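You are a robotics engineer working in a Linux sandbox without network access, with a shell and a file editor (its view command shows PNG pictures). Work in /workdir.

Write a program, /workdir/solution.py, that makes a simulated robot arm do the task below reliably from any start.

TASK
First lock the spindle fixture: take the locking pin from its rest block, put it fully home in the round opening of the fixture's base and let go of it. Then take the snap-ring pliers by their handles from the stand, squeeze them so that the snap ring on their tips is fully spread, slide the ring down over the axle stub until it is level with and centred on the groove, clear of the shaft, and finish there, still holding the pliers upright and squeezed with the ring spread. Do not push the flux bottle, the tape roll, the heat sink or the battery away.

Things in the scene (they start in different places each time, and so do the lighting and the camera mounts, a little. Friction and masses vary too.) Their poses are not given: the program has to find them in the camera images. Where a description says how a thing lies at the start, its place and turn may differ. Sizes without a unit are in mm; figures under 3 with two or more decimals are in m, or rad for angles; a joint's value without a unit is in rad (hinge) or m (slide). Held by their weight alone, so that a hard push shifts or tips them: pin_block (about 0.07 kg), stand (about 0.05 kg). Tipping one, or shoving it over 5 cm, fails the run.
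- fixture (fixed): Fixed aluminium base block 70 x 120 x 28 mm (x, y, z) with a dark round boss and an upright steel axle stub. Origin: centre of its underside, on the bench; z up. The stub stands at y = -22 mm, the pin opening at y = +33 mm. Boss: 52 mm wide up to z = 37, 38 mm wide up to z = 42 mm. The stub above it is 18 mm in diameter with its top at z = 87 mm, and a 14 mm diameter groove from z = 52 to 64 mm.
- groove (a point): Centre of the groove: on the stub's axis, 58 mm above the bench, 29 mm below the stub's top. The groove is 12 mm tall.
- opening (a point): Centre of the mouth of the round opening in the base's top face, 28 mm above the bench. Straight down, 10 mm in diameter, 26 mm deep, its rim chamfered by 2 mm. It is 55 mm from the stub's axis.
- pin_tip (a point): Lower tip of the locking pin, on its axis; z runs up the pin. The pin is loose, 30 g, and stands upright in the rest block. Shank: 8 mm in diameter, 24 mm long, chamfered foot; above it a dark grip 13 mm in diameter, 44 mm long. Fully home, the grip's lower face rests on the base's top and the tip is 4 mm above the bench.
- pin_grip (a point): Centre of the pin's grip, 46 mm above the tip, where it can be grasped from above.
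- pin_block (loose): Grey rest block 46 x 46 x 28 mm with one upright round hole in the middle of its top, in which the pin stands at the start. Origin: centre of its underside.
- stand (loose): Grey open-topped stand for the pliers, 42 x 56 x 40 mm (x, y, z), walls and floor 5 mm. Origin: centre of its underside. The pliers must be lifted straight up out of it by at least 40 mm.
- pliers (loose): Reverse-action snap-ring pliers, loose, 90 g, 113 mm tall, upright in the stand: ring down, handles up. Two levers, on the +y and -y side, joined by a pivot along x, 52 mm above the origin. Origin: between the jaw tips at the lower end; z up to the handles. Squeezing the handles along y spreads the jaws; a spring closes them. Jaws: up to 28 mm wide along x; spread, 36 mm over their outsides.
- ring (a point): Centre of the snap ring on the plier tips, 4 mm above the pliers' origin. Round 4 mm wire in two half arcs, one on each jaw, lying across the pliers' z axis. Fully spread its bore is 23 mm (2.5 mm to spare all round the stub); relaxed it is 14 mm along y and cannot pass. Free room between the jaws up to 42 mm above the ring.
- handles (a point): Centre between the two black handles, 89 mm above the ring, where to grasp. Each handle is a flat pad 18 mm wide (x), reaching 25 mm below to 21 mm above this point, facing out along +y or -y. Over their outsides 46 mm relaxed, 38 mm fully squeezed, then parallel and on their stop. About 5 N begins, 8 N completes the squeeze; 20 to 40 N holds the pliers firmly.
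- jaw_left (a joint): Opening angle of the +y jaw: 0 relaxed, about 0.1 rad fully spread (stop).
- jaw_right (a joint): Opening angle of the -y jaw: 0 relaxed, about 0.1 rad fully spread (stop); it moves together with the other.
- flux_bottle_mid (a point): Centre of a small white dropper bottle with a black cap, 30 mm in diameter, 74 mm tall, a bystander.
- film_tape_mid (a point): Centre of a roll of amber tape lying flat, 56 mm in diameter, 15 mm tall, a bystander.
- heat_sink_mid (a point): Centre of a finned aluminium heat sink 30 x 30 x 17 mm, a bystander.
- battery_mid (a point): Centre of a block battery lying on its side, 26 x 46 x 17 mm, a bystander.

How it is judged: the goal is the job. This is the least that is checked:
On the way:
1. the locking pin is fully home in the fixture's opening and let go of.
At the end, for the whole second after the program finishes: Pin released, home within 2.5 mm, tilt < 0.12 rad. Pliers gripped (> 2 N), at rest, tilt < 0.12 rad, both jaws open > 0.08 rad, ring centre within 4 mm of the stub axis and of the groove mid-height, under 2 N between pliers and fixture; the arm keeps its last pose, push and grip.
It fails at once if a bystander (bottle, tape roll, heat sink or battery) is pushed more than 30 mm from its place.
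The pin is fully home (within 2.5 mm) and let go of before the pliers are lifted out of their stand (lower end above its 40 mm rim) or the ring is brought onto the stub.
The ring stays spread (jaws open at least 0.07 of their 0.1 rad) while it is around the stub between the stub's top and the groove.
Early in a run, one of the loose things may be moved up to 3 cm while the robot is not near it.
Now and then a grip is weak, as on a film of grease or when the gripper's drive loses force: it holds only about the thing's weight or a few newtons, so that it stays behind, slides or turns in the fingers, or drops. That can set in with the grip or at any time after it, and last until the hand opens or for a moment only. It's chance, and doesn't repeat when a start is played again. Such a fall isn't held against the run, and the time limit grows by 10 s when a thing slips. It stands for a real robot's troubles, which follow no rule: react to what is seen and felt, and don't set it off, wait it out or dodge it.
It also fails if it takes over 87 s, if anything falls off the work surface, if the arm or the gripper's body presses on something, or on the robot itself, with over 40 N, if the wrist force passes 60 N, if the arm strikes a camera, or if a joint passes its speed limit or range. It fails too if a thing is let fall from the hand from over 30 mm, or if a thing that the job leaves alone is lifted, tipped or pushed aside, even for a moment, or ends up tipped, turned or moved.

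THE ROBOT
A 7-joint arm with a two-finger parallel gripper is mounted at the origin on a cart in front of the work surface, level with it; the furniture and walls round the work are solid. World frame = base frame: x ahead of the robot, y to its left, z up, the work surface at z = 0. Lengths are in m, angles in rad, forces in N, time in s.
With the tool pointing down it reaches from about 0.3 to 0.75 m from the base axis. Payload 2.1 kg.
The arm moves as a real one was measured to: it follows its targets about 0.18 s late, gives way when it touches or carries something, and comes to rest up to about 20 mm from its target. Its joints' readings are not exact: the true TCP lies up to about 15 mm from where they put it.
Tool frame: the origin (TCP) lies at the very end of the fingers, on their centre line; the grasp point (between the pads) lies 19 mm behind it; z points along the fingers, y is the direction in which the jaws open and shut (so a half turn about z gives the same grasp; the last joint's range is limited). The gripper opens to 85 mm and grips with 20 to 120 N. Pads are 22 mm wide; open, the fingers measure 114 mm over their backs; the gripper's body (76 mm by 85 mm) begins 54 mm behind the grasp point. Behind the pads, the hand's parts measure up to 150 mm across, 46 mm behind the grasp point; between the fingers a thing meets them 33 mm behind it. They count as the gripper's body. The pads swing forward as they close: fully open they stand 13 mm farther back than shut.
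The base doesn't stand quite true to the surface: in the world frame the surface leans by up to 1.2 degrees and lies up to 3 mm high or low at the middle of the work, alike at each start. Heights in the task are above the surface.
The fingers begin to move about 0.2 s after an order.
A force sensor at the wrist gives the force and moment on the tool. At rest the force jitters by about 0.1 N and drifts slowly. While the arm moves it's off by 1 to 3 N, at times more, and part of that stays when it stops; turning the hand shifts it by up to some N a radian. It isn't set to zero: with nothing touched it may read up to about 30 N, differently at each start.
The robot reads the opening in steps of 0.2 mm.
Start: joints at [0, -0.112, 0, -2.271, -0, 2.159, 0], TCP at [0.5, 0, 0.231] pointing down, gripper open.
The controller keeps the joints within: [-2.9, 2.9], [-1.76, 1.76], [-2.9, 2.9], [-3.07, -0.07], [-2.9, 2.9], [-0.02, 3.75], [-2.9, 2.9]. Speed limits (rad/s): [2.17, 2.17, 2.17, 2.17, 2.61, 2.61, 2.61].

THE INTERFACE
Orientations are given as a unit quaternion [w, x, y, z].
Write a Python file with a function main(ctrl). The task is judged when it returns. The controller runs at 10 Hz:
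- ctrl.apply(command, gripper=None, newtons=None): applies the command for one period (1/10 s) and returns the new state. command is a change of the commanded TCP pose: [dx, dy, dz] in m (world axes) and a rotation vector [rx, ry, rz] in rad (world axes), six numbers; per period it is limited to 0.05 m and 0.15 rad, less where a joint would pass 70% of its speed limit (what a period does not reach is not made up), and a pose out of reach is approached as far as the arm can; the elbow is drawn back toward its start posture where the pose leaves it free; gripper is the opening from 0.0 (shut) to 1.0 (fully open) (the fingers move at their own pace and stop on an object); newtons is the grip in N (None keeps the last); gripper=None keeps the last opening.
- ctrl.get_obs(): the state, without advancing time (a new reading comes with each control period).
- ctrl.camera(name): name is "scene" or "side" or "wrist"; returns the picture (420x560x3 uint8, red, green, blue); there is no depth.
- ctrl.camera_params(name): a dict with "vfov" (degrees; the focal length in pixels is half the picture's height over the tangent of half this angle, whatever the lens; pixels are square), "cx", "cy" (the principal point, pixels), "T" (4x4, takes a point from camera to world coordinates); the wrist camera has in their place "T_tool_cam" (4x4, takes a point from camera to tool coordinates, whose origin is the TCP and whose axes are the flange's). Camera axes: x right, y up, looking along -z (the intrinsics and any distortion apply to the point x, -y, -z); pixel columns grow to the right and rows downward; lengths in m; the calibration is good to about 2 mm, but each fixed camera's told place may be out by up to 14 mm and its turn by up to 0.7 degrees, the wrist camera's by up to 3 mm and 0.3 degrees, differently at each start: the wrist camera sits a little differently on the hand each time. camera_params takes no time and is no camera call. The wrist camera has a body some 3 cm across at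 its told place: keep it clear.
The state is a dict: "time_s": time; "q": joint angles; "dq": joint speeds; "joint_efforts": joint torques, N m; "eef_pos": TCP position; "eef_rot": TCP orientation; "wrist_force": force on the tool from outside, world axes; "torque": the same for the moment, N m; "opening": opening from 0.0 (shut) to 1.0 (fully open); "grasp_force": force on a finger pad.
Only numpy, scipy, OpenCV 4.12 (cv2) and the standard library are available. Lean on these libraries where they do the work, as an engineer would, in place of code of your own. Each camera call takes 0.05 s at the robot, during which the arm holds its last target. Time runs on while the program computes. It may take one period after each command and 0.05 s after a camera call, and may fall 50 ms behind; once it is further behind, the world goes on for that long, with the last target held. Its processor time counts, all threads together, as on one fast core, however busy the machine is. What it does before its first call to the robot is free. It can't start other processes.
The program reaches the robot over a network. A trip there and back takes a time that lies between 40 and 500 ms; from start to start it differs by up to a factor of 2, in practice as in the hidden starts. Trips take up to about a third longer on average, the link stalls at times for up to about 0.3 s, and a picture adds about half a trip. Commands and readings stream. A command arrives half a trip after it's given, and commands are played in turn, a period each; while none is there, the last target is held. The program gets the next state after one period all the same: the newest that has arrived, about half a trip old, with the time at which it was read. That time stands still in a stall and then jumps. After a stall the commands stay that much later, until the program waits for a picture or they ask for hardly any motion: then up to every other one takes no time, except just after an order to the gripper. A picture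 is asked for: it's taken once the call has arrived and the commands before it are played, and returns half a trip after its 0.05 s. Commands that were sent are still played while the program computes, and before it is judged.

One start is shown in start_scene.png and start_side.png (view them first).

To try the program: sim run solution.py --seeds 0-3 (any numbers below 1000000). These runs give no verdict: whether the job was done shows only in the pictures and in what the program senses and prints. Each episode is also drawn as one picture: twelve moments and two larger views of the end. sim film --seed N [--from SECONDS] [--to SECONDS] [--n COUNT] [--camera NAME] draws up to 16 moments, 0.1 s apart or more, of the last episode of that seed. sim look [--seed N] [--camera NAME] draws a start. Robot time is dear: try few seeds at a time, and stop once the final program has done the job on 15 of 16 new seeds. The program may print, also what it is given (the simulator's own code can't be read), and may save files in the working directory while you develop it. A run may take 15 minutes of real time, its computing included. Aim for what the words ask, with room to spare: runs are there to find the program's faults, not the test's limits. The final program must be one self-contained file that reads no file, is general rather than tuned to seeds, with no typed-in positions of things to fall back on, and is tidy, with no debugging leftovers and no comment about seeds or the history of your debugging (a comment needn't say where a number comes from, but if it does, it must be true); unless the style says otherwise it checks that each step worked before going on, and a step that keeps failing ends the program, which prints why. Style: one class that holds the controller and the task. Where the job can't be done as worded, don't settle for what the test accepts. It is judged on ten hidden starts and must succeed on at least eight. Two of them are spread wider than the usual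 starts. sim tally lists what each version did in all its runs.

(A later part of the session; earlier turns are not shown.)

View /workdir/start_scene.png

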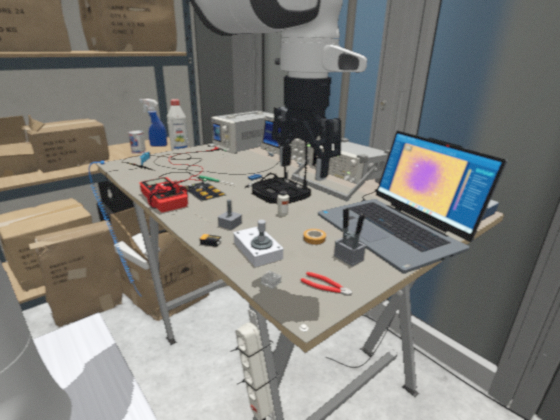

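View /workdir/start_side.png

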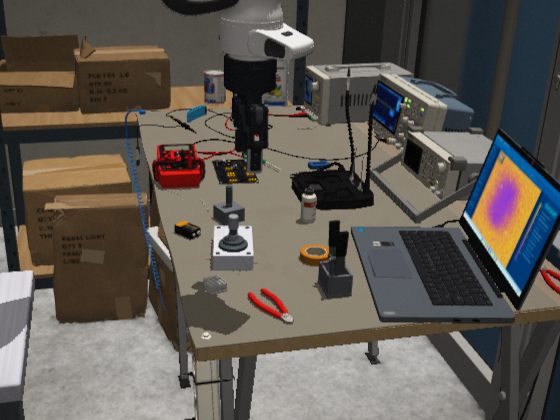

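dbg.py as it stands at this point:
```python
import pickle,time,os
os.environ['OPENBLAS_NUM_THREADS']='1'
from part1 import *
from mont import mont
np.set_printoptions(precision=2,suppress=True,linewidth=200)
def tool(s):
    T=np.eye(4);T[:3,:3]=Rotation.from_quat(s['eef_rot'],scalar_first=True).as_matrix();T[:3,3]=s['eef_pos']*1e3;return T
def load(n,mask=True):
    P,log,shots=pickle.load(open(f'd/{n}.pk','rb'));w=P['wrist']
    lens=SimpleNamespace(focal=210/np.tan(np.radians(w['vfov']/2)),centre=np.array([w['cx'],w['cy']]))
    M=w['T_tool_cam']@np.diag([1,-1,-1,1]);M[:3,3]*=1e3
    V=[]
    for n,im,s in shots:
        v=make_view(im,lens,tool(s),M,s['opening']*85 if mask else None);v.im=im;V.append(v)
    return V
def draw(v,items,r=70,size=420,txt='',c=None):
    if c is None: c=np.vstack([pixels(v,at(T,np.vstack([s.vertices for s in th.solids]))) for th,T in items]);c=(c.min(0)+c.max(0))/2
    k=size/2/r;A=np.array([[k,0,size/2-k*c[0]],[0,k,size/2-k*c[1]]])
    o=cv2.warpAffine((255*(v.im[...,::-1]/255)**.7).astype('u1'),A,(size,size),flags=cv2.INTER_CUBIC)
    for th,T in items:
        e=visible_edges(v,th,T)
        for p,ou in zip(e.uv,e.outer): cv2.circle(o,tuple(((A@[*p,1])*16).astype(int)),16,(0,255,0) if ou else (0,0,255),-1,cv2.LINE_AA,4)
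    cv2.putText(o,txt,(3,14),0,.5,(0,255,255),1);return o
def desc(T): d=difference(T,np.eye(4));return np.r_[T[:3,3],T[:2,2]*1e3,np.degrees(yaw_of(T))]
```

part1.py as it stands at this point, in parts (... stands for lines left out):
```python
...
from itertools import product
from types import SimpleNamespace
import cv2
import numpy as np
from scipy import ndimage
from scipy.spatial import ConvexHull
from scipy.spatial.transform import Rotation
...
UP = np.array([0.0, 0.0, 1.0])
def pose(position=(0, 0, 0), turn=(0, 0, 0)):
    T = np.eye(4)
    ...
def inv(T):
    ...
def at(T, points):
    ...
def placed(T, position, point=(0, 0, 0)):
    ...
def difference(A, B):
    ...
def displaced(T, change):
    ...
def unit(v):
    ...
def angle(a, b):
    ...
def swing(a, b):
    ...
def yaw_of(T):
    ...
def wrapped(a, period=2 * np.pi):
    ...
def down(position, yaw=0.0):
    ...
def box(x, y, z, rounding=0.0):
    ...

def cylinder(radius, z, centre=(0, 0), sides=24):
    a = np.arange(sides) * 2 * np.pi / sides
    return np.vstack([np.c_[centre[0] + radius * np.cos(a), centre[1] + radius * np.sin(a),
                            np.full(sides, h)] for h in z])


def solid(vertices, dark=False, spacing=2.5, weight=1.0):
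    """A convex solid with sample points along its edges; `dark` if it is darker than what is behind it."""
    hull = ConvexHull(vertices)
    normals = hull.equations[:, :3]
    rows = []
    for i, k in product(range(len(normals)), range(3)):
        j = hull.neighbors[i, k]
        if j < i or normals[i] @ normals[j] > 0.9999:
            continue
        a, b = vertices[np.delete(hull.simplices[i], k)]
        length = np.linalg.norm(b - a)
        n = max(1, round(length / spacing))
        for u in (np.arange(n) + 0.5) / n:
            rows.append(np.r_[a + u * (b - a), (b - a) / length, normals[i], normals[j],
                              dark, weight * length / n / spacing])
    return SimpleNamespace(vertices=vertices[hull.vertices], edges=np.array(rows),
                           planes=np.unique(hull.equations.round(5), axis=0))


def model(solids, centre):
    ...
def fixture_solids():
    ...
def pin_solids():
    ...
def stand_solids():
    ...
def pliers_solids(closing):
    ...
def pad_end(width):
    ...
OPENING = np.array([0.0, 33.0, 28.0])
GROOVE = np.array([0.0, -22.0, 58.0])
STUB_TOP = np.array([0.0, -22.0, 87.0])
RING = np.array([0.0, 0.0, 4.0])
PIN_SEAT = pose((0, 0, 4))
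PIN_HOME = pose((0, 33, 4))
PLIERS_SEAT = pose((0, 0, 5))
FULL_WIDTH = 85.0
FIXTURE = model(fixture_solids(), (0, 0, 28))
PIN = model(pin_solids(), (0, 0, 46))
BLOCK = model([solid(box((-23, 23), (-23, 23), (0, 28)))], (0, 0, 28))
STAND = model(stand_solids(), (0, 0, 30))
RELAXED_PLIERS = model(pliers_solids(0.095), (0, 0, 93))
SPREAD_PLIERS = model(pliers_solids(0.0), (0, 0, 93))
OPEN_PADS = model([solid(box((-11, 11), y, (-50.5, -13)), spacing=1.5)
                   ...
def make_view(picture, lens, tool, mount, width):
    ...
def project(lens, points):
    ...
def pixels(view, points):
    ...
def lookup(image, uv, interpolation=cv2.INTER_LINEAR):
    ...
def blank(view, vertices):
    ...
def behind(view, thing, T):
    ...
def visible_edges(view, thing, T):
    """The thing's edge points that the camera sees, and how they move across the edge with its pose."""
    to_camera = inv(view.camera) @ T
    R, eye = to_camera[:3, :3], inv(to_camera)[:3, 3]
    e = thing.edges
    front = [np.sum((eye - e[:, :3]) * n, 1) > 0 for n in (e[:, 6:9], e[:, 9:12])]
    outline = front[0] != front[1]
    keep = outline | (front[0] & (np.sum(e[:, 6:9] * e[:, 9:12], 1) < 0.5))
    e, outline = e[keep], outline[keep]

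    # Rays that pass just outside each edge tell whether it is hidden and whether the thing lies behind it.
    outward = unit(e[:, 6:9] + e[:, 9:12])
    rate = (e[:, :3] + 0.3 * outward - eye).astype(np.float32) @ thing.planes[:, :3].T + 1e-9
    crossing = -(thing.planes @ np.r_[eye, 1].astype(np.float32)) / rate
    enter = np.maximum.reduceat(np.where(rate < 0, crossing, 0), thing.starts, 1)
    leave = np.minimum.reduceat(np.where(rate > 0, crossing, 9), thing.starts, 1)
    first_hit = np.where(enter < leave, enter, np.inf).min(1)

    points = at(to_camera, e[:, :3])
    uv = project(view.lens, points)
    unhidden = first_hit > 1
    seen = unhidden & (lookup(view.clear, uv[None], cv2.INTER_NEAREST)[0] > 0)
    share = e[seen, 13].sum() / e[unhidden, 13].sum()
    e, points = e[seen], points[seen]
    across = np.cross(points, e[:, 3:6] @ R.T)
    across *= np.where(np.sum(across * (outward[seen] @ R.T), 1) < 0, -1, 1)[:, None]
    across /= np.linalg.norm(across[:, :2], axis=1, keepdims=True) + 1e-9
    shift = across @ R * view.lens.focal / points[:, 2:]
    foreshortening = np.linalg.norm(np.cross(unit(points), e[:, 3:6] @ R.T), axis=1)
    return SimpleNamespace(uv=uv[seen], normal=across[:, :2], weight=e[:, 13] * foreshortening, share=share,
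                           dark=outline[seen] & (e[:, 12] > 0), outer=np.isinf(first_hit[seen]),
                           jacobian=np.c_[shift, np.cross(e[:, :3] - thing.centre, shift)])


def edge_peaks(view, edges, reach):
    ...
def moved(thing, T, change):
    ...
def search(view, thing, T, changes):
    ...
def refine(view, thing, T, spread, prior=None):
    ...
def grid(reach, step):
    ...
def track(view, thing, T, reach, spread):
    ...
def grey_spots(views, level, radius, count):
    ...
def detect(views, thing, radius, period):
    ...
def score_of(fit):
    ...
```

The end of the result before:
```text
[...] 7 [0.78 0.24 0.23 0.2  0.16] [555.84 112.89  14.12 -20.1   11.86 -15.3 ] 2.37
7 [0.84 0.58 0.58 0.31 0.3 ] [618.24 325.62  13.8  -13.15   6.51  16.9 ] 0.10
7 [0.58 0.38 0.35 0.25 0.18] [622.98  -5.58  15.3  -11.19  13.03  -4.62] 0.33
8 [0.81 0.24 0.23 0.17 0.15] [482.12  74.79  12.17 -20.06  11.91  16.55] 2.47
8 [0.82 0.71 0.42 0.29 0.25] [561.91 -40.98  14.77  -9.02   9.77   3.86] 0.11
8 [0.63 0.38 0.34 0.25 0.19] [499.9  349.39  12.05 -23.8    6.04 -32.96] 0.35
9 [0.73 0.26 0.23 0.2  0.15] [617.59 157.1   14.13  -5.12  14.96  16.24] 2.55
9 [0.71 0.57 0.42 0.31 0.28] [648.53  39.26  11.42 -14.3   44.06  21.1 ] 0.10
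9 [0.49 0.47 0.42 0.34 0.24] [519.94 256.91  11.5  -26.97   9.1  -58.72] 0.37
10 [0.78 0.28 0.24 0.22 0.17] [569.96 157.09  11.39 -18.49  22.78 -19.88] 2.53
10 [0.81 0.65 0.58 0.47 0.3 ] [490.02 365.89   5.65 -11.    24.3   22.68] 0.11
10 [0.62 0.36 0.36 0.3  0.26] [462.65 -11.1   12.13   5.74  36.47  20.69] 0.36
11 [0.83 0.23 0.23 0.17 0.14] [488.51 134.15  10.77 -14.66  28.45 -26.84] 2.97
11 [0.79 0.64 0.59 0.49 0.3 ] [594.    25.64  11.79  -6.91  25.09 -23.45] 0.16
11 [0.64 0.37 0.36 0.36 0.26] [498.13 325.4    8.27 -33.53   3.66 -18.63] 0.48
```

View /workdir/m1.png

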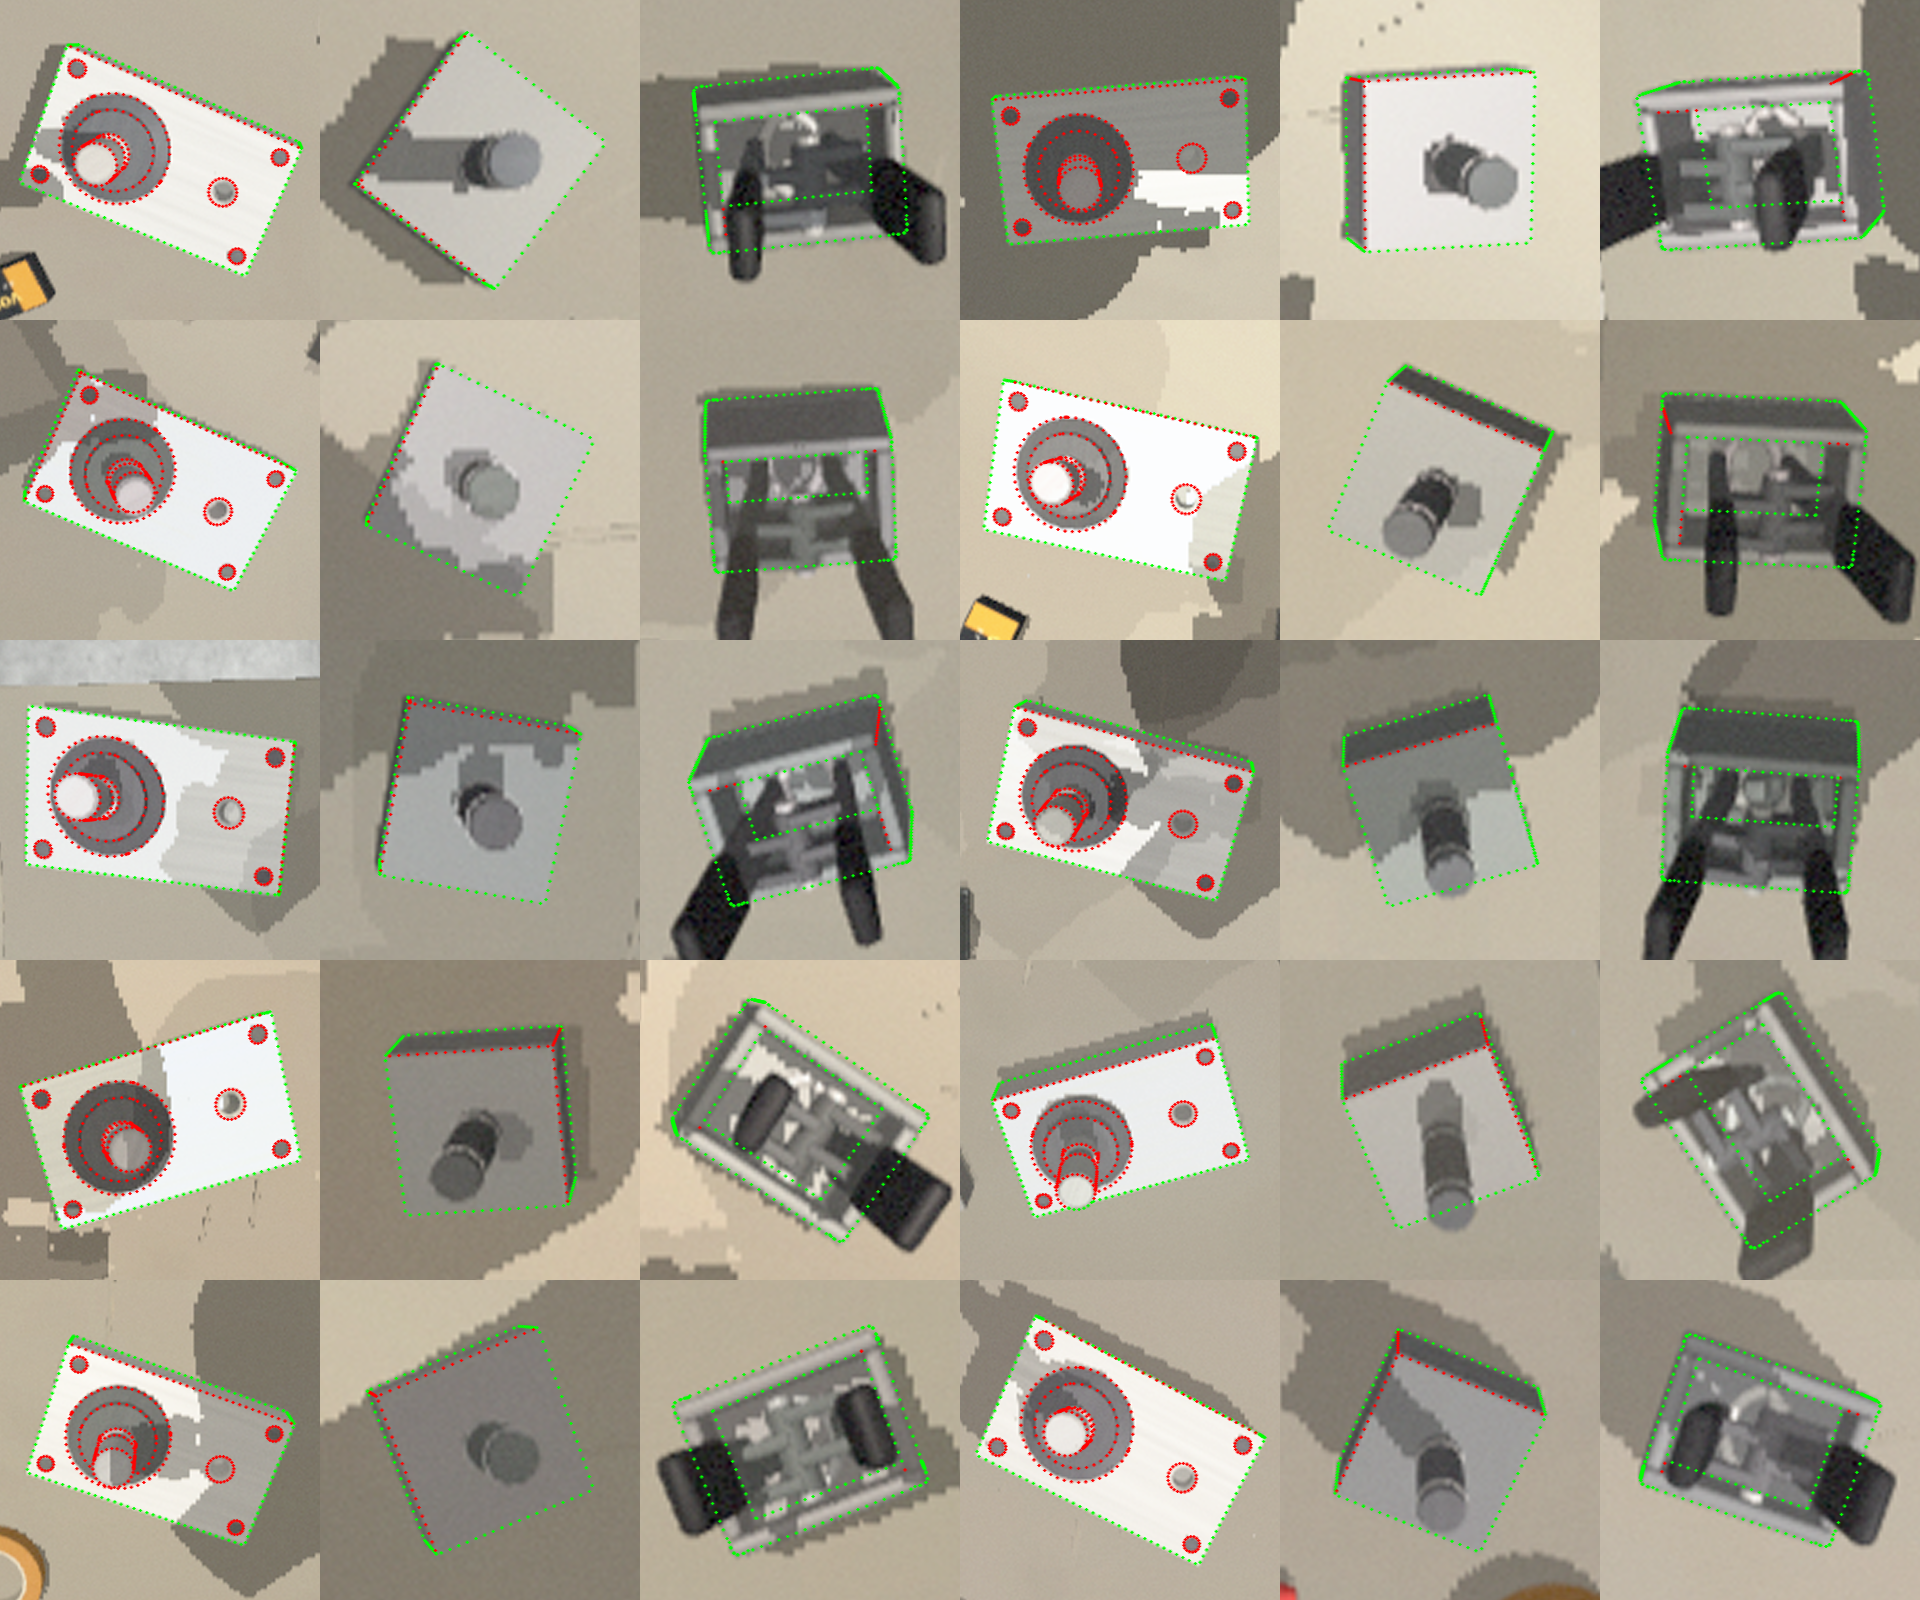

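```bash
cd /workdir; cat > t2.py <<'E'
from dbg import *
V1=load('p1');V=load('p2');o=[]
F=pose((486,254,8),(0,0,.48));S=(10,10,10,.05,.05,.2)
for v in V1[3:8]+V[:3]+[V[6],V[12]]:
    s,T=track(v,FIXTURE,F,12,S);s,T=refine(v,FIXTURE,T,S);print(v.tool[:3,3],'%.2f'%s,desc(T),at(T,STUB_TOP))
    if v is V[2]: o.append(draw(v,[(FIXTURE,T)],115,640))
print()
BP=model(BLOCK.solids+[solid(cylinder(6.5,(28,72)),spacing=1.7)],(0,0,28))
for v in V1[5:7]+[V[0]]+V[3:7]:
    s,T=track(v,BP,pose((508,402,8),(0,0,-.33)),12,S);s,T=refine(v,BP,T,S);print(v.tool[:3,3],'%.2f'%s,desc(T))
    if v is V[4]: o.append(draw(v,[(BP,T)],70,640))
print()
for v in V[7:10]:
    s,T=track(v,STAND,pose((589,-5,8),(0,0,.35)),12,S);s,T=refine(v,STAND,T,S);print(v.tool[:3,3],'%.2f'%s,desc(T))
    s,U=track(v,RELAXED_PLIERS,T@PLIERS_SEAT,5,S);print('   %.2f'%s,desc(U))
o.append(draw(v,[(STAND,T),(RELAXED_PLIERS,U)],100,640))
G=inv(V[10].tool)@U;print(desc(G))
for v in (V[12],V[17]):
    s,U=track(v,SPREAD_PLIERS,v.tool@G,5,S);s,U=refine(v,SPREAD_PLIERS,U,S);print('   %.2f'%s,desc(inv(v.tool)@U))
    o.append(draw(v,[(SPREAD_PLIERS,U)],95 if v is V[12] else 50,640,c=None if v is V[12] else (282,245)))
for i in range(2,12):
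  for v in load(f'sv{i}',False)[:4:3]:
    s,U=track(v,OPEN_PADS,v.tool,5,(2,2,2,.005,.005,.005));print(i,'   %.2f'%s,desc(inv(v.tool)@U))
o.append(draw(v,[(OPEN_PADS,U)],55,640,c=(140,335)))
mont('m1.png',o,3)
E
python3 t2.py
```

View /workdir/m1.png

```text
[502.32  -0.02 313.19] 0.75 [480.34 245.95   7.24  -8.1   16.09  26.02] [489.28 227.58  94.62]
[498.48 117.39 315.42] 0.76 [483.41 248.36   8.89  -7.18  20.46  25.92] [492.4  230.36  96.35]
[498.73 238.57 315.09] 0.74 [486.82 250.66  10.43 -46.66  -0.26  26.03] [492.4  230.87  97.78]
[499.33 239.62 196.96] 0.77 [484.1  252.96  10.76 -16.13  12.79  26.12] [492.37 234.32  98.15]
[502.52 103.46 195.4 ] 0.76 [481.28 251.36   8.71 -10.35  13.41  26.28] [490.12 232.8   96.06]
[493.6  258.49 197.09] 0.74 [484.56 253.05  10.79 -18.43  16.03  26.13] [492.64 234.7   98.26]
[498.14 251.25 129.78] 0.77 [483.3  254.27  10.85 -17.26  15.47  26.27] [491.53 235.89  98.3 ]
[498.2  253.11 132.23] 0.75 [484.37 255.4   10.91 -12.33   9.96  26.3 ] [493.05 236.54  98.22]
[513.55 306.59 194.01] 0.75 [485.01 253.39  11.01 -12.79  17.94  26.11] [493.58 235.2   98.46]
[503.22 148.56 193.6 ] 0.75 [483.   251.71   9.35 -11.64  13.58  26.24] [491.71 233.16  96.72]

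[498.73 238.57 315.09] 0.81 [510.59 393.8    7.58 -18.52  17.73 -17.15]
[499.33 239.62 196.96] 0.82 [507.91 396.64   7.98 -16.28  15.64 -16.9 ]
[493.6  258.49 197.09] 0.77 [508.71 396.85   7.27 -21.1   20.52 -17.22]
[504.8  401.26 146.55] 0.80 [510.05 399.31  10.95 -23.29   2.52 -16.51]
[505.38 399.57  98.66] 0.79 [509.08 399.97  10.67 -15.82   5.37 -16.43]
[508.3  398.94 101.84] 0.78 [508.08 399.62  10.39 -16.41  10.86 -16.54]
[513.55 306.59 194.01] 0.78 [508.7  397.22   8.73 -14.31  11.08 -16.66]

[581.25  -4.6  187.74] 0.48 [583.84 -10.56  14.59 -29.48  17.6   20.96]
   0.33 [584.02 -10.99  16.32   0.54  24.37  21.92]
[587.75  -3.52 138.14] 0.45 [583.73  -9.87  14.26 -33.37  13.22  21.14]
   0.33 [584.45 -10.17  17.1   -8.13  23.46  21.77]
[587.61  -3.43  83.77] 0.49 [583.24  -8.42  13.3    5.95  22.2   21.46]
   0.29 [584.06  -8.6   17.54  -9.52  19.68  22.69]
[ -5.65   3.15  68.56 -13.36 -17.29  -5.48]
   0.35 [ -5.15   1.85  70.45   0.43 -10.87  -4.19]
   0.29 [ -5.18   1.82  69.91  -1.89 -10.75  -4.5 ]
2    0.28 [-1.67 -0.62 -0.62  1.67 -3.44 -0.28]
2    0.28 [ 2.22 -0.63 -0.59  1.71 -1.04  0.16]
3    0.24 [-4.01 -0.24 -1.79 -0.18 -1.86 -0.09]
3    0.22 [-3.95  0.04 -1.19  1.4   2.74 -0.11]
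4    0.26 [-4.2  -0.22  0.85  0.63 -2.66 -0.01]
4    0.27 [-0.11 -0.32  0.7   8.04 -1.7  -0.29]
5    0.26 [-1.64 -1.01 -0.13  8.64 -0.63  0.08]
5    0.27 [-1.63 -0.97  0.12  9.09 -1.04 -0.1 ]
6    0.23 [-1.77 -0.1  -0.18  0.86 -4.9   0.08]
6    0.24 [-1.89 -0.09 -0.09 -0.64 -5.31  0.01]
7    0.26 [-3.79  0.58 -1.41  2.14 -2.63  0.12]
7    0.27 [-3.77  0.66 -1.45  2.39  0.44  0.21]
8    0.30 [ 0.55  0.75 -1.51  0.33 -3.   -0.21]
8    0.28 [ 0.71  0.8  -1.57  1.88 -2.76  0.11]
9    0.23 [-3.8  -1.05 -0.7  -1.1  -0.27 -0.25]
9    0.23 [-3.95 -1.2  -0.85 -2.91 -1.71  0.  ]
10    0.29 [-1.92  1.65  0.29  1.06 -0.05  0.08]
10    0.27 [-1.87  1.7   0.44  3.    1.88  0.21]
11    0.28 [ 2.45 -1.13 -0.18  2.89 -4.81 -0.21]
11    0.30 [ 2.6  -1.06 -0.53  3.35 -7.77 -0.42]
```

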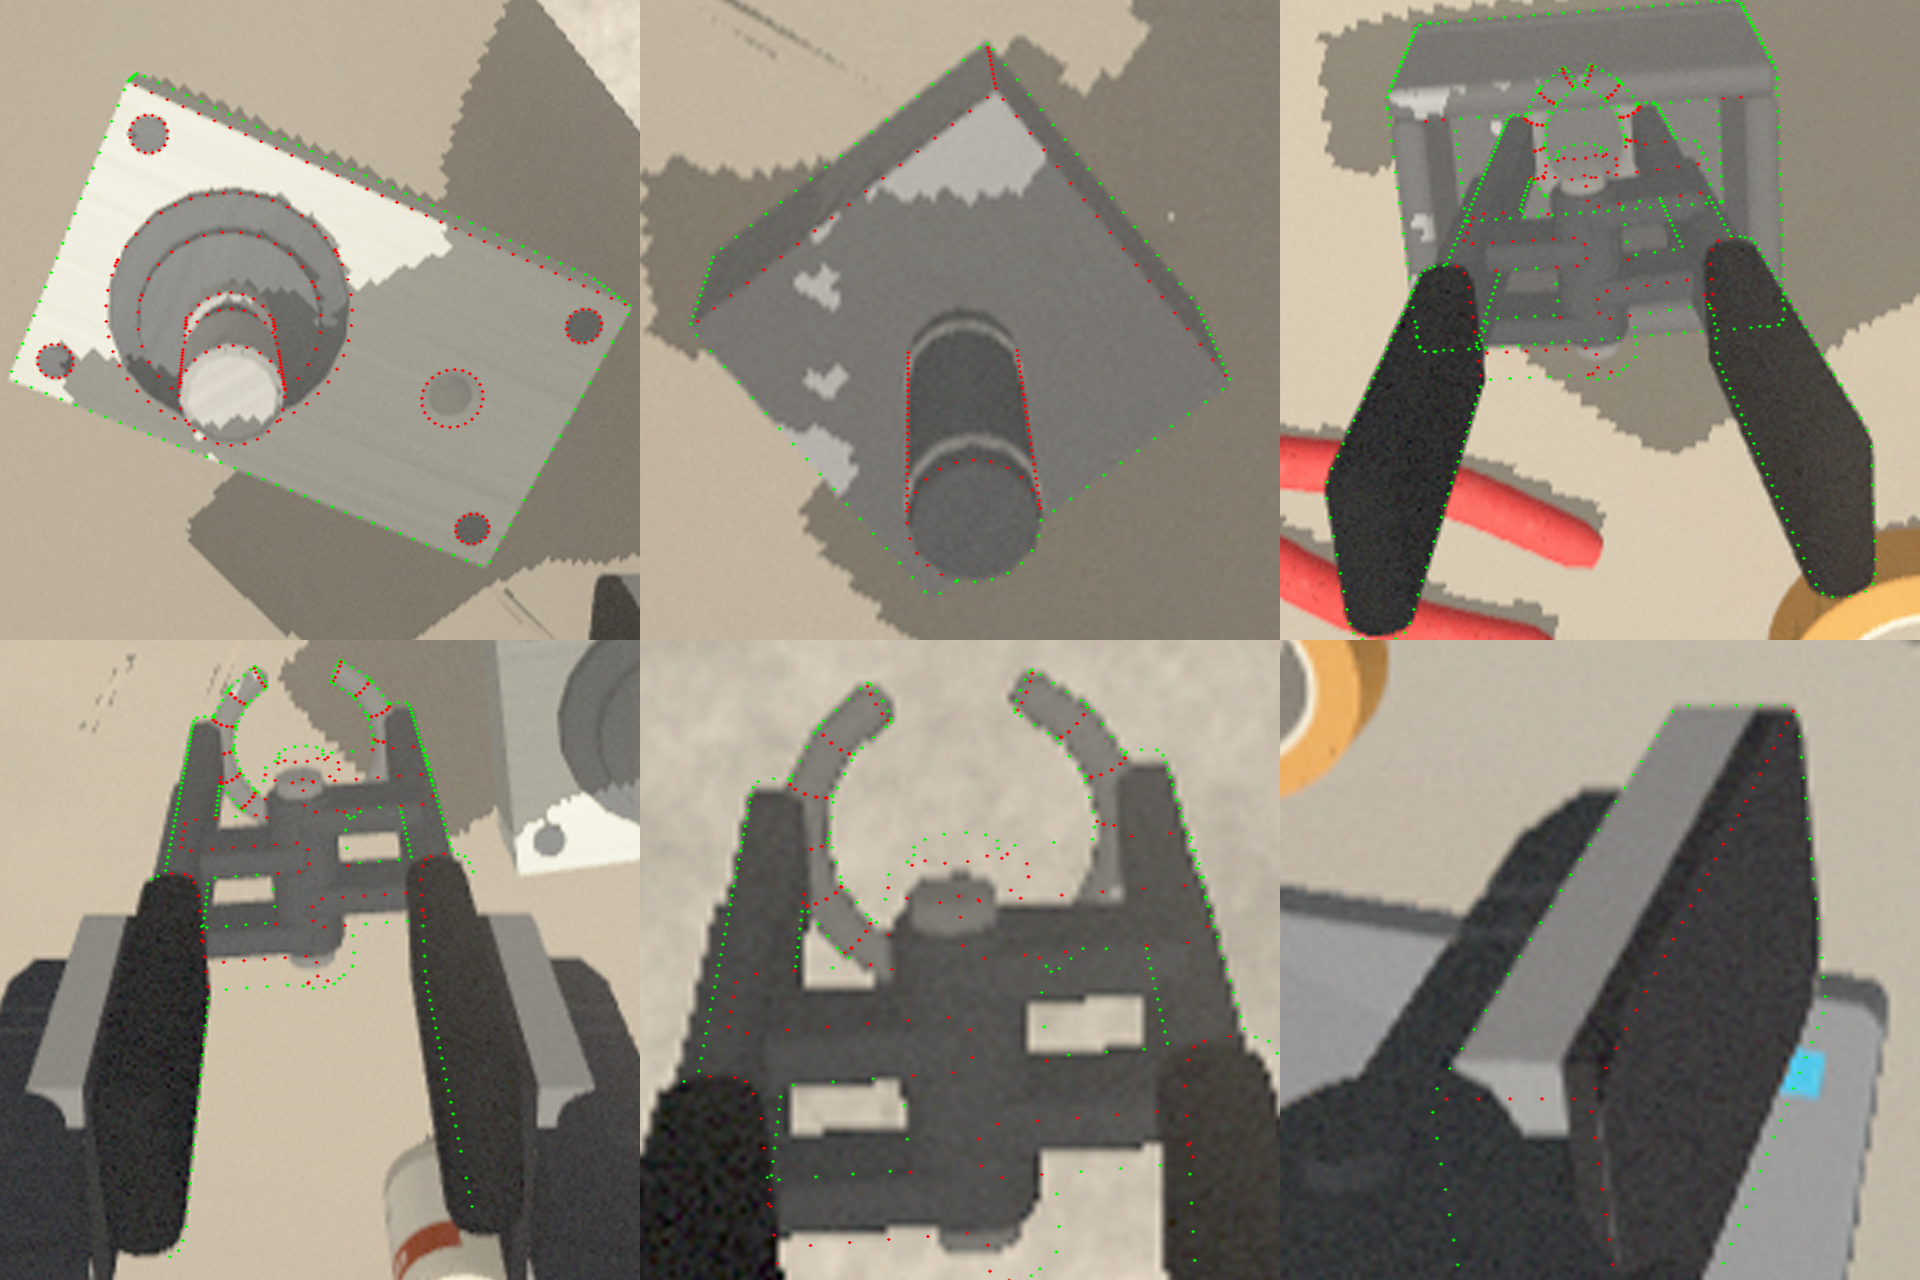

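```bash
cd /workdir; python3 - <<'E'
s=open('part1.py').read()
s=s.replace('''def solid(vertices, dark=False, spacing=2.5, weight=1.0):
    """A convex solid with sample points along its edges; `dark` if it is darker than what is behind it."""''','''def solid(vertices, dark=False, creases=True, spacing=2.5, weight=1.0):
    """A convex solid with sample points along its edges.

    `dark`: it is darker than what lies behind it. `creases`: its sharp edges show, not only its outline.
    An edge row holds the point, the direction, the two faces' normals, dark, weight and sharp.
    """''')
s=s.replace("dark, weight * length / n / spacing])","dark, weight * length / n / spacing, creases and normals[i] @ normals[j] < 0.5])")
s=s.replace("(np.sum(e[:, 6:9] * e[:, 9:12], 1) < 0.5))","(e[:, 14] > 0))")
open('part1.py','w').write(s)
E
cat > t3.py <<'E'
from dbg import *
import sys
def pl(closing,p):
    pivot = pose((0, 0, 52))
    along_x = pivot @ pose(turn=(0, np.pi / 2, 0))
    wire = [at(pose(RING, a * UP) @ pose((0, 13.5, 0), (0, np.pi / 2, 0)), cylinder(2, (0,), sides=12)) for a in np.linspace(-p['arc']/10, p['arc']/10, 7)]
    solids = [solid(at(along_x, cylinder(p['pr'], (-p['pl'], p['pl']), sides=12)), spacing=2,creases=False),
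              solid(at(along_x, cylinder(p['hr'], (-p['a0'], p['a0']), sides=12)),creases=False)]
    for side in (0, np.pi):
        lever = pose(turn=side * UP) @ pivot @ pose(turn=(-closing, 0, 0)) @ inv(pivot)
        solids.append(solid(at(lever, box((-9, 9), (p['hy'], 19), (68, 114), p['hround'])), dark=True, spacing=2))
        solids.append(solid(at(lever, box((-p['jx'], p['jx']), (p['jy'], 18), (p['jz'], 70))), spacing=2,creases=False))
        solids.append(solid(at(lever, box((-p['a0'], p['b1']), (p['jy'], 18), (52-p['cz'], 52+p['cz']))), spacing=2,creases=False))
        solids += [solid(at(lever, box(x, (0, 16), (52-p['cz'], 52+p['cz']))),creases=False) for x in ((-p['a0'], -p['a1']), (p['b0'], p['b1']))]
        solids += [solid(at(lever, np.vstack(pair)), spacing=1.5,creases=False) for pair in zip(wire, wire[1:])]
    return model(solids,(0,0,93))
def pads(p):
    return model([solid(box((-p['x'], p['x']), sorted((s*p['y0'],s*p['y1'])), (-p['z0'], -13)),dark=True,creases=False, spacing=1.5) for s in(-1,1)], (0, 0, -25))
def opt(build,p,V,Ts,S):
    for step in (1.5,1,.5,.5,.25,.25):
        m=build(p);Ts[:]=[refine(v,m,T,S)[1] for v,T in zip(V,Ts)]
        def sc(p):
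            m=build(p);return np.mean([refine(v,m,T,S)[0] for v,T in zip(V,Ts)])
        b=sc(p)
        for k in p:
            for sg in(1,-1):
                while True:
                    q={**p,k:p[k]+sg*step}
                    try:s=sc(q)
                    except Exception: break
                    if s<=b+.001:break
                    b=s;p=q
        print(b,p)
    return p
if sys.argv[1]=='pl':
    V=load('p2');V=[V[k] for k in(11,12,14,17)]
    Ts=[v.tool@pose((-5.15,1.85,70.2),(0,0,-.075))@pose(turn=(np.pi-.011,0,0)) for v in V]
    p=opt(lambda p:pl(0,p),dict(arc=11,pr=3.5,pl=12.5,hr=5,a0=11,a1=7.5,b0=1.5,b1=5,hy=12.5,hround=2,jx=4,jy=14,jz=0,cz=4.5),V,Ts,(3,3,3,.05,.05,.05))
    m=pl(0,p);print([desc(inv(v.tool)@T) for v,T in zip(V,Ts)])
    mont('m1.png',[draw(V[1],[(m,Ts[1])],95,800),draw(V[3],[(m,Ts[3])],50,800,c=(282,245))],2)
else:
    V=[load(f'sv{i}',False)[4] for i in range(2,12)]
    p=dict(x=10,y0=42.5,y1=50,z0=48);m=pads(p)
    Ts=[track(v,m,v.tool,5,(2,2,2,.003,.003,.003))[1] for v in V]
    mont('m2.png',[draw(v,[(m,T)],55,640,c=c) for v,T in zip(V[:3],Ts) for c in((140,335),(435,335))],2)
    for v,T in zip(V,Ts):print(desc(inv(v.tool)@T))
E
python3 t3.py pl & python3 t3.py pad; wait
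```

View /workdir/m1.png

View /workdir/m2.png

```text
[ 1.52 -0.67 -1.39  3.44 -2.32  0.12]
[-0.96 -0.33 -2.96  3.25  1.59 -0.01]
[-1.19 -0.27  0.71  3.74  1.59 -0.09]
[-2.73 -0.96 -0.43  2.05 -0.49  0.11]
[-0.95 -1.16 -3.02  1.38  1.76 -0.04]
[-0.84  0.6  -1.65  2.06 -0.39 -0.17]
[ 0.    0.77 -2.36  2.66 -2.04  0.13]
[-0.77 -1.42 -2.18  3.07 -0.14 -0.07]
[ 1.08  1.65 -0.26  2.79  2.39 -0.03]
[ 1.71 -1.12 -0.78  3.12 -1.63  0.11]
0.46990822374175134 {'arc': 11, 'pr': 3.5, 'pl': 12.5, 'hr': 5, 'a0': 11, 'a1': 7.5, 'b0': 1.5, 'b1': 5, 'hy': 12.5, 'hround': 2, 'jx': 7.0, 'jy': 14, 'jz': 0, 'cz': 4.5}
0.4981185281801623 {'arc': 11, 'pr': 4.5, 'pl': 12.5, 'hr': 5, 'a0': 10, 'a1': 6.5, 'b0': 1.5, 'b1': 5, 'hy': 12.5, 'hround': 2, 'jx': 7.0, 'jy': 13, 'jz': 0, 'cz': 4.5}
0.5343040383468426 {'arc': 11, 'pr': 4.0, 'pl': 13.0, 'hr': 5, 'a0': 10, 'a1': 6.5, 'b0': 1.5, 'b1': 5, 'hy': 12.0, 'hround': 2.5, 'jx': 6.5, 'jy': 13, 'jz': -0.5, 'cz': 4.5}
0.5545179033027989 {'arc': 11, 'pr': 3.0, 'pl': 13.0, 'hr': 5, 'a0': 10, 'a1': 6.5, 'b0': 1.5, 'b1': 5, 'hy': 12.0, 'hround': 2.5, 'jx': 6.5, 'jy': 13, 'jz': -0.5, 'cz': 4.0}
0.5716857706555432 {'arc': 11, 'pr': 3.0, 'pl': 13.0, 'hr': 5, 'a0': 10, 'a1': 6.25, 'b0': 1.25, 'b1': 5, 'hy': 12.0, 'hround': 2.25, 'jx': 6.25, 'jy': 13, 'jz': -0.25, 'cz': 4.0}
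0.5744929651339501 {'arc': 11, 'pr': 3.0, 'pl': 13.0, 'hr': 4.75, 'a0': 10, 'a1': 6.25, 'b0': 1.25, 'b1': 5, 'hy': 12.0, 'hround': 2.25, 'jx': 6.25, 'jy': 12.75, 'jz': -0.25, 'cz': 4.0}
[array([-5.09,  1.79, 70.57,  1.35,  0.91, -4.3 ]), array([-5.  ,  1.81, 70.67,  1.31,  0.67, -4.15]), array([-4.92,  1.77, 70.73,  1.53,  0.66, -4.12]), array([-4.94,  1.8 , 70.72,  0.86,  0.59, -4.15])]
```

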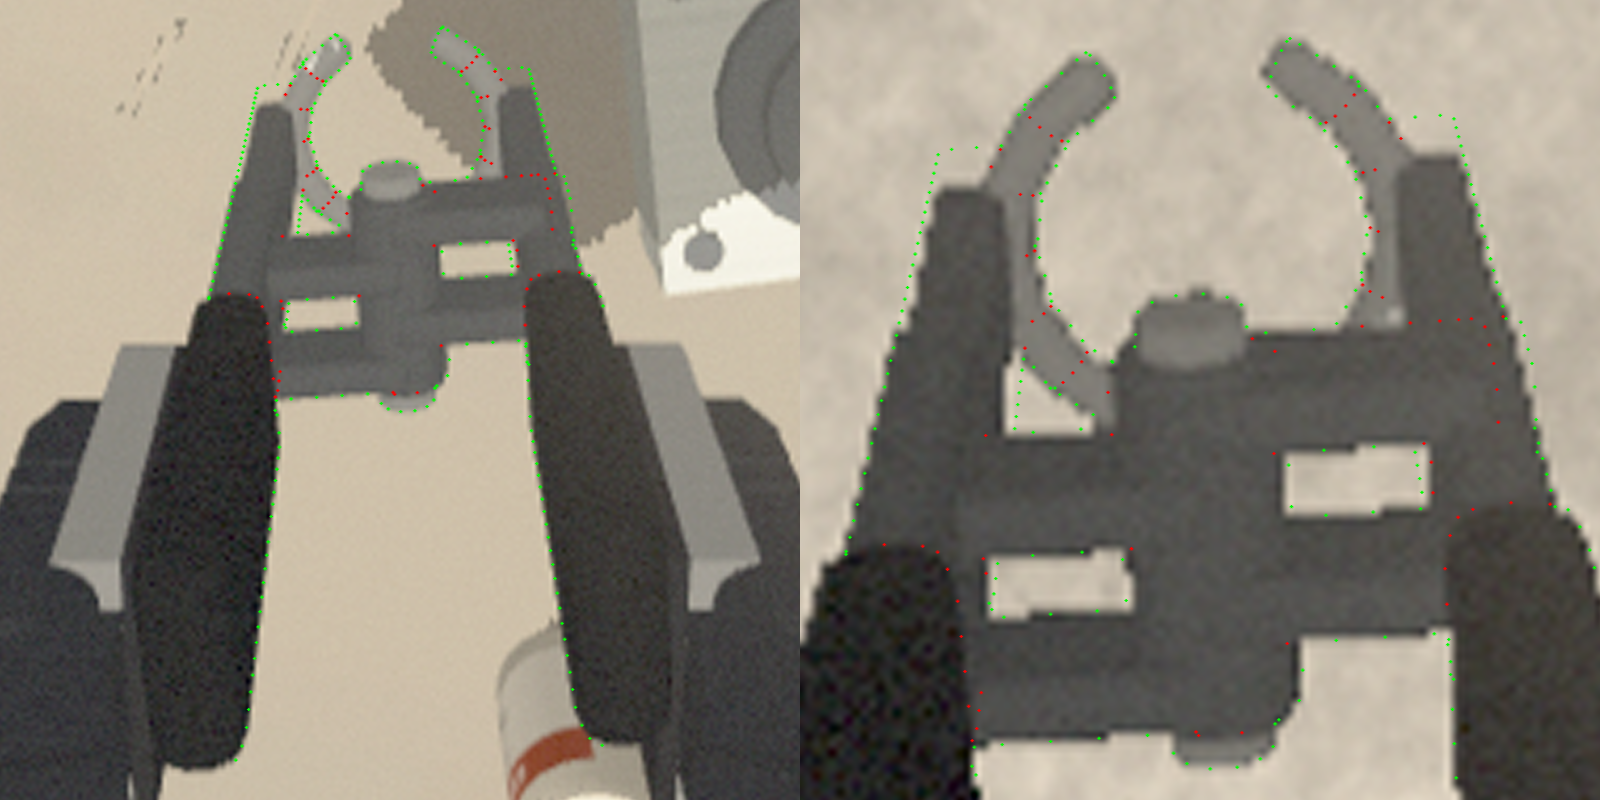

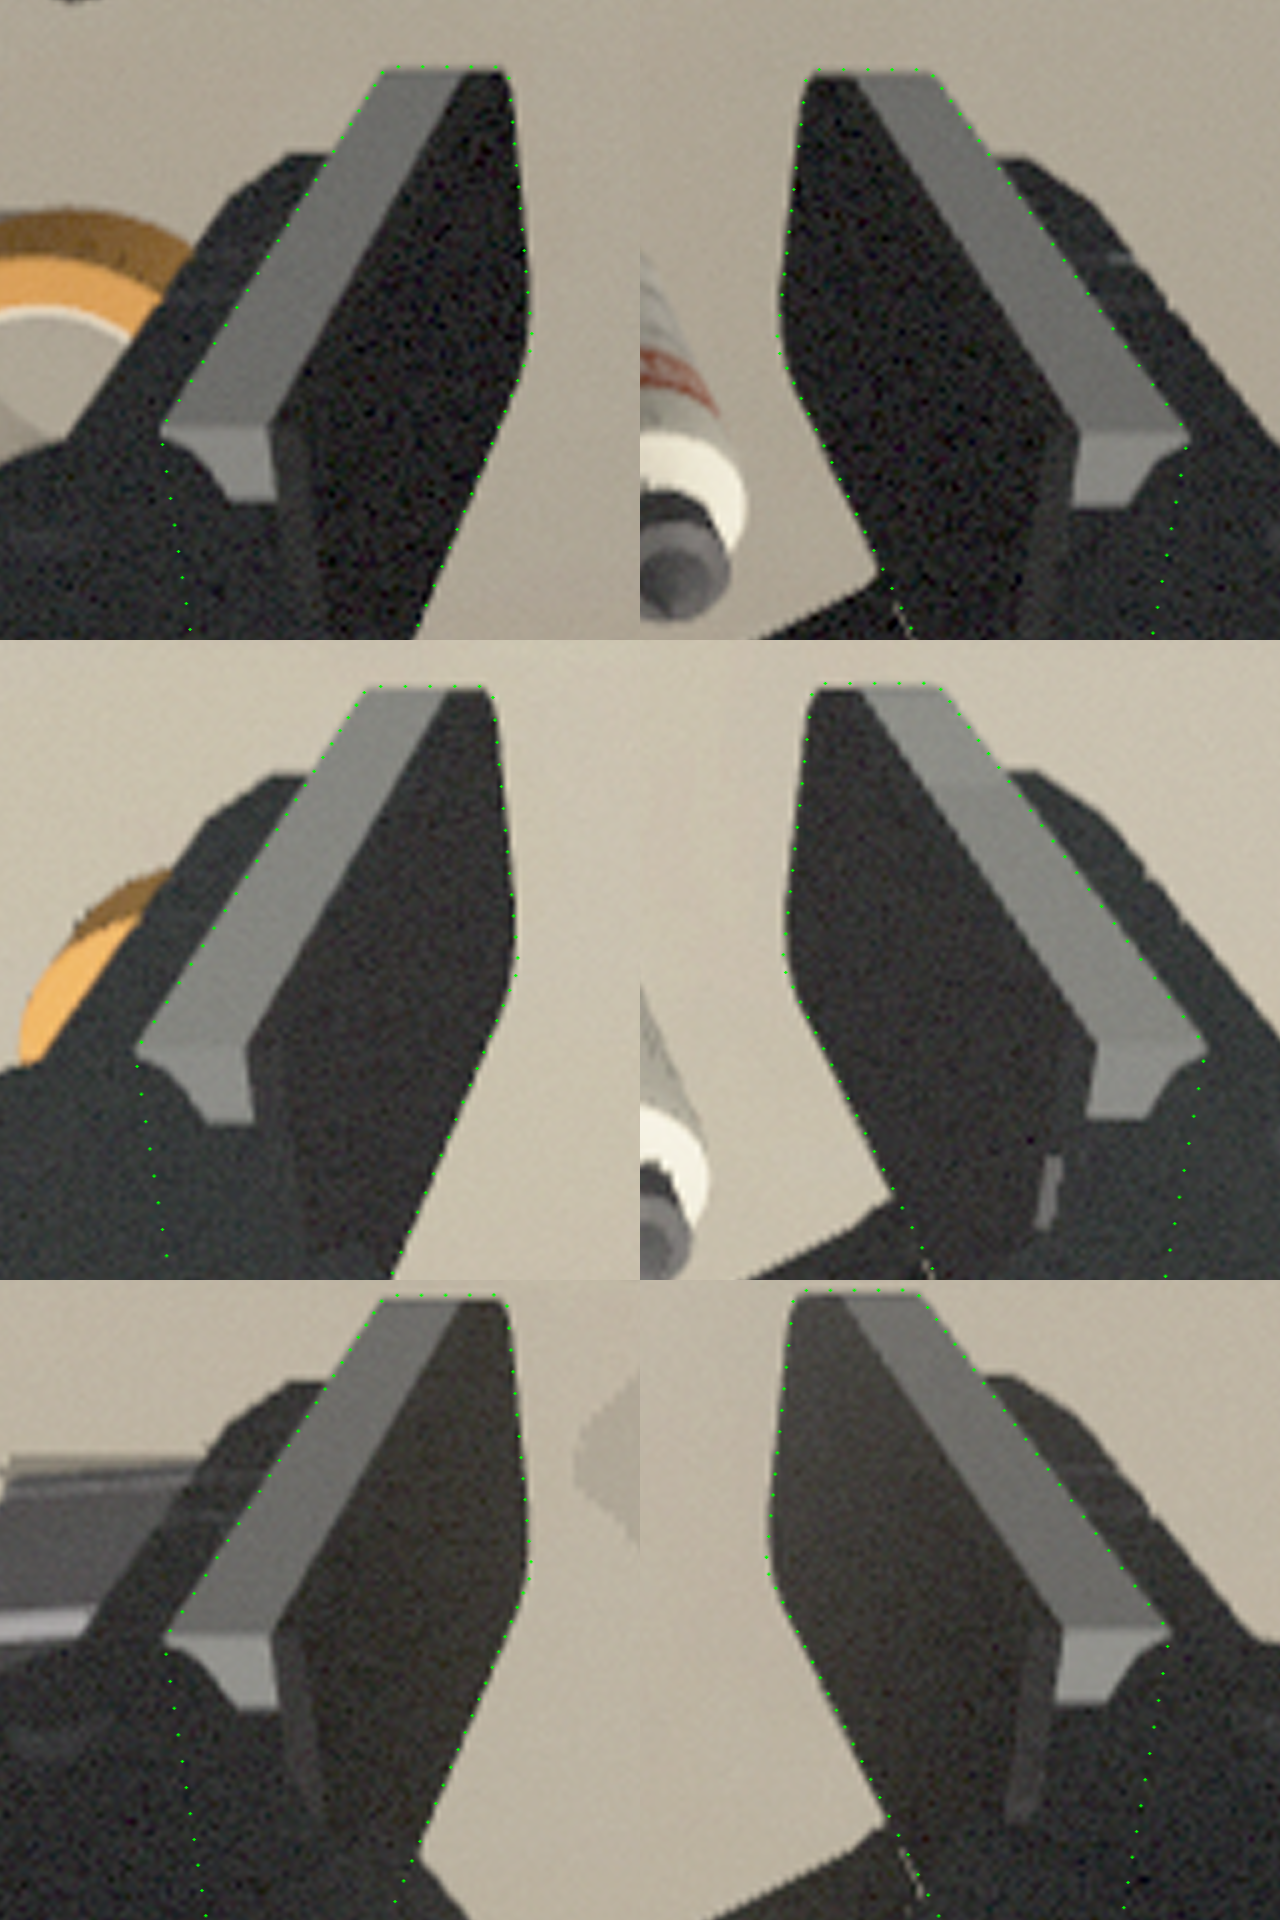

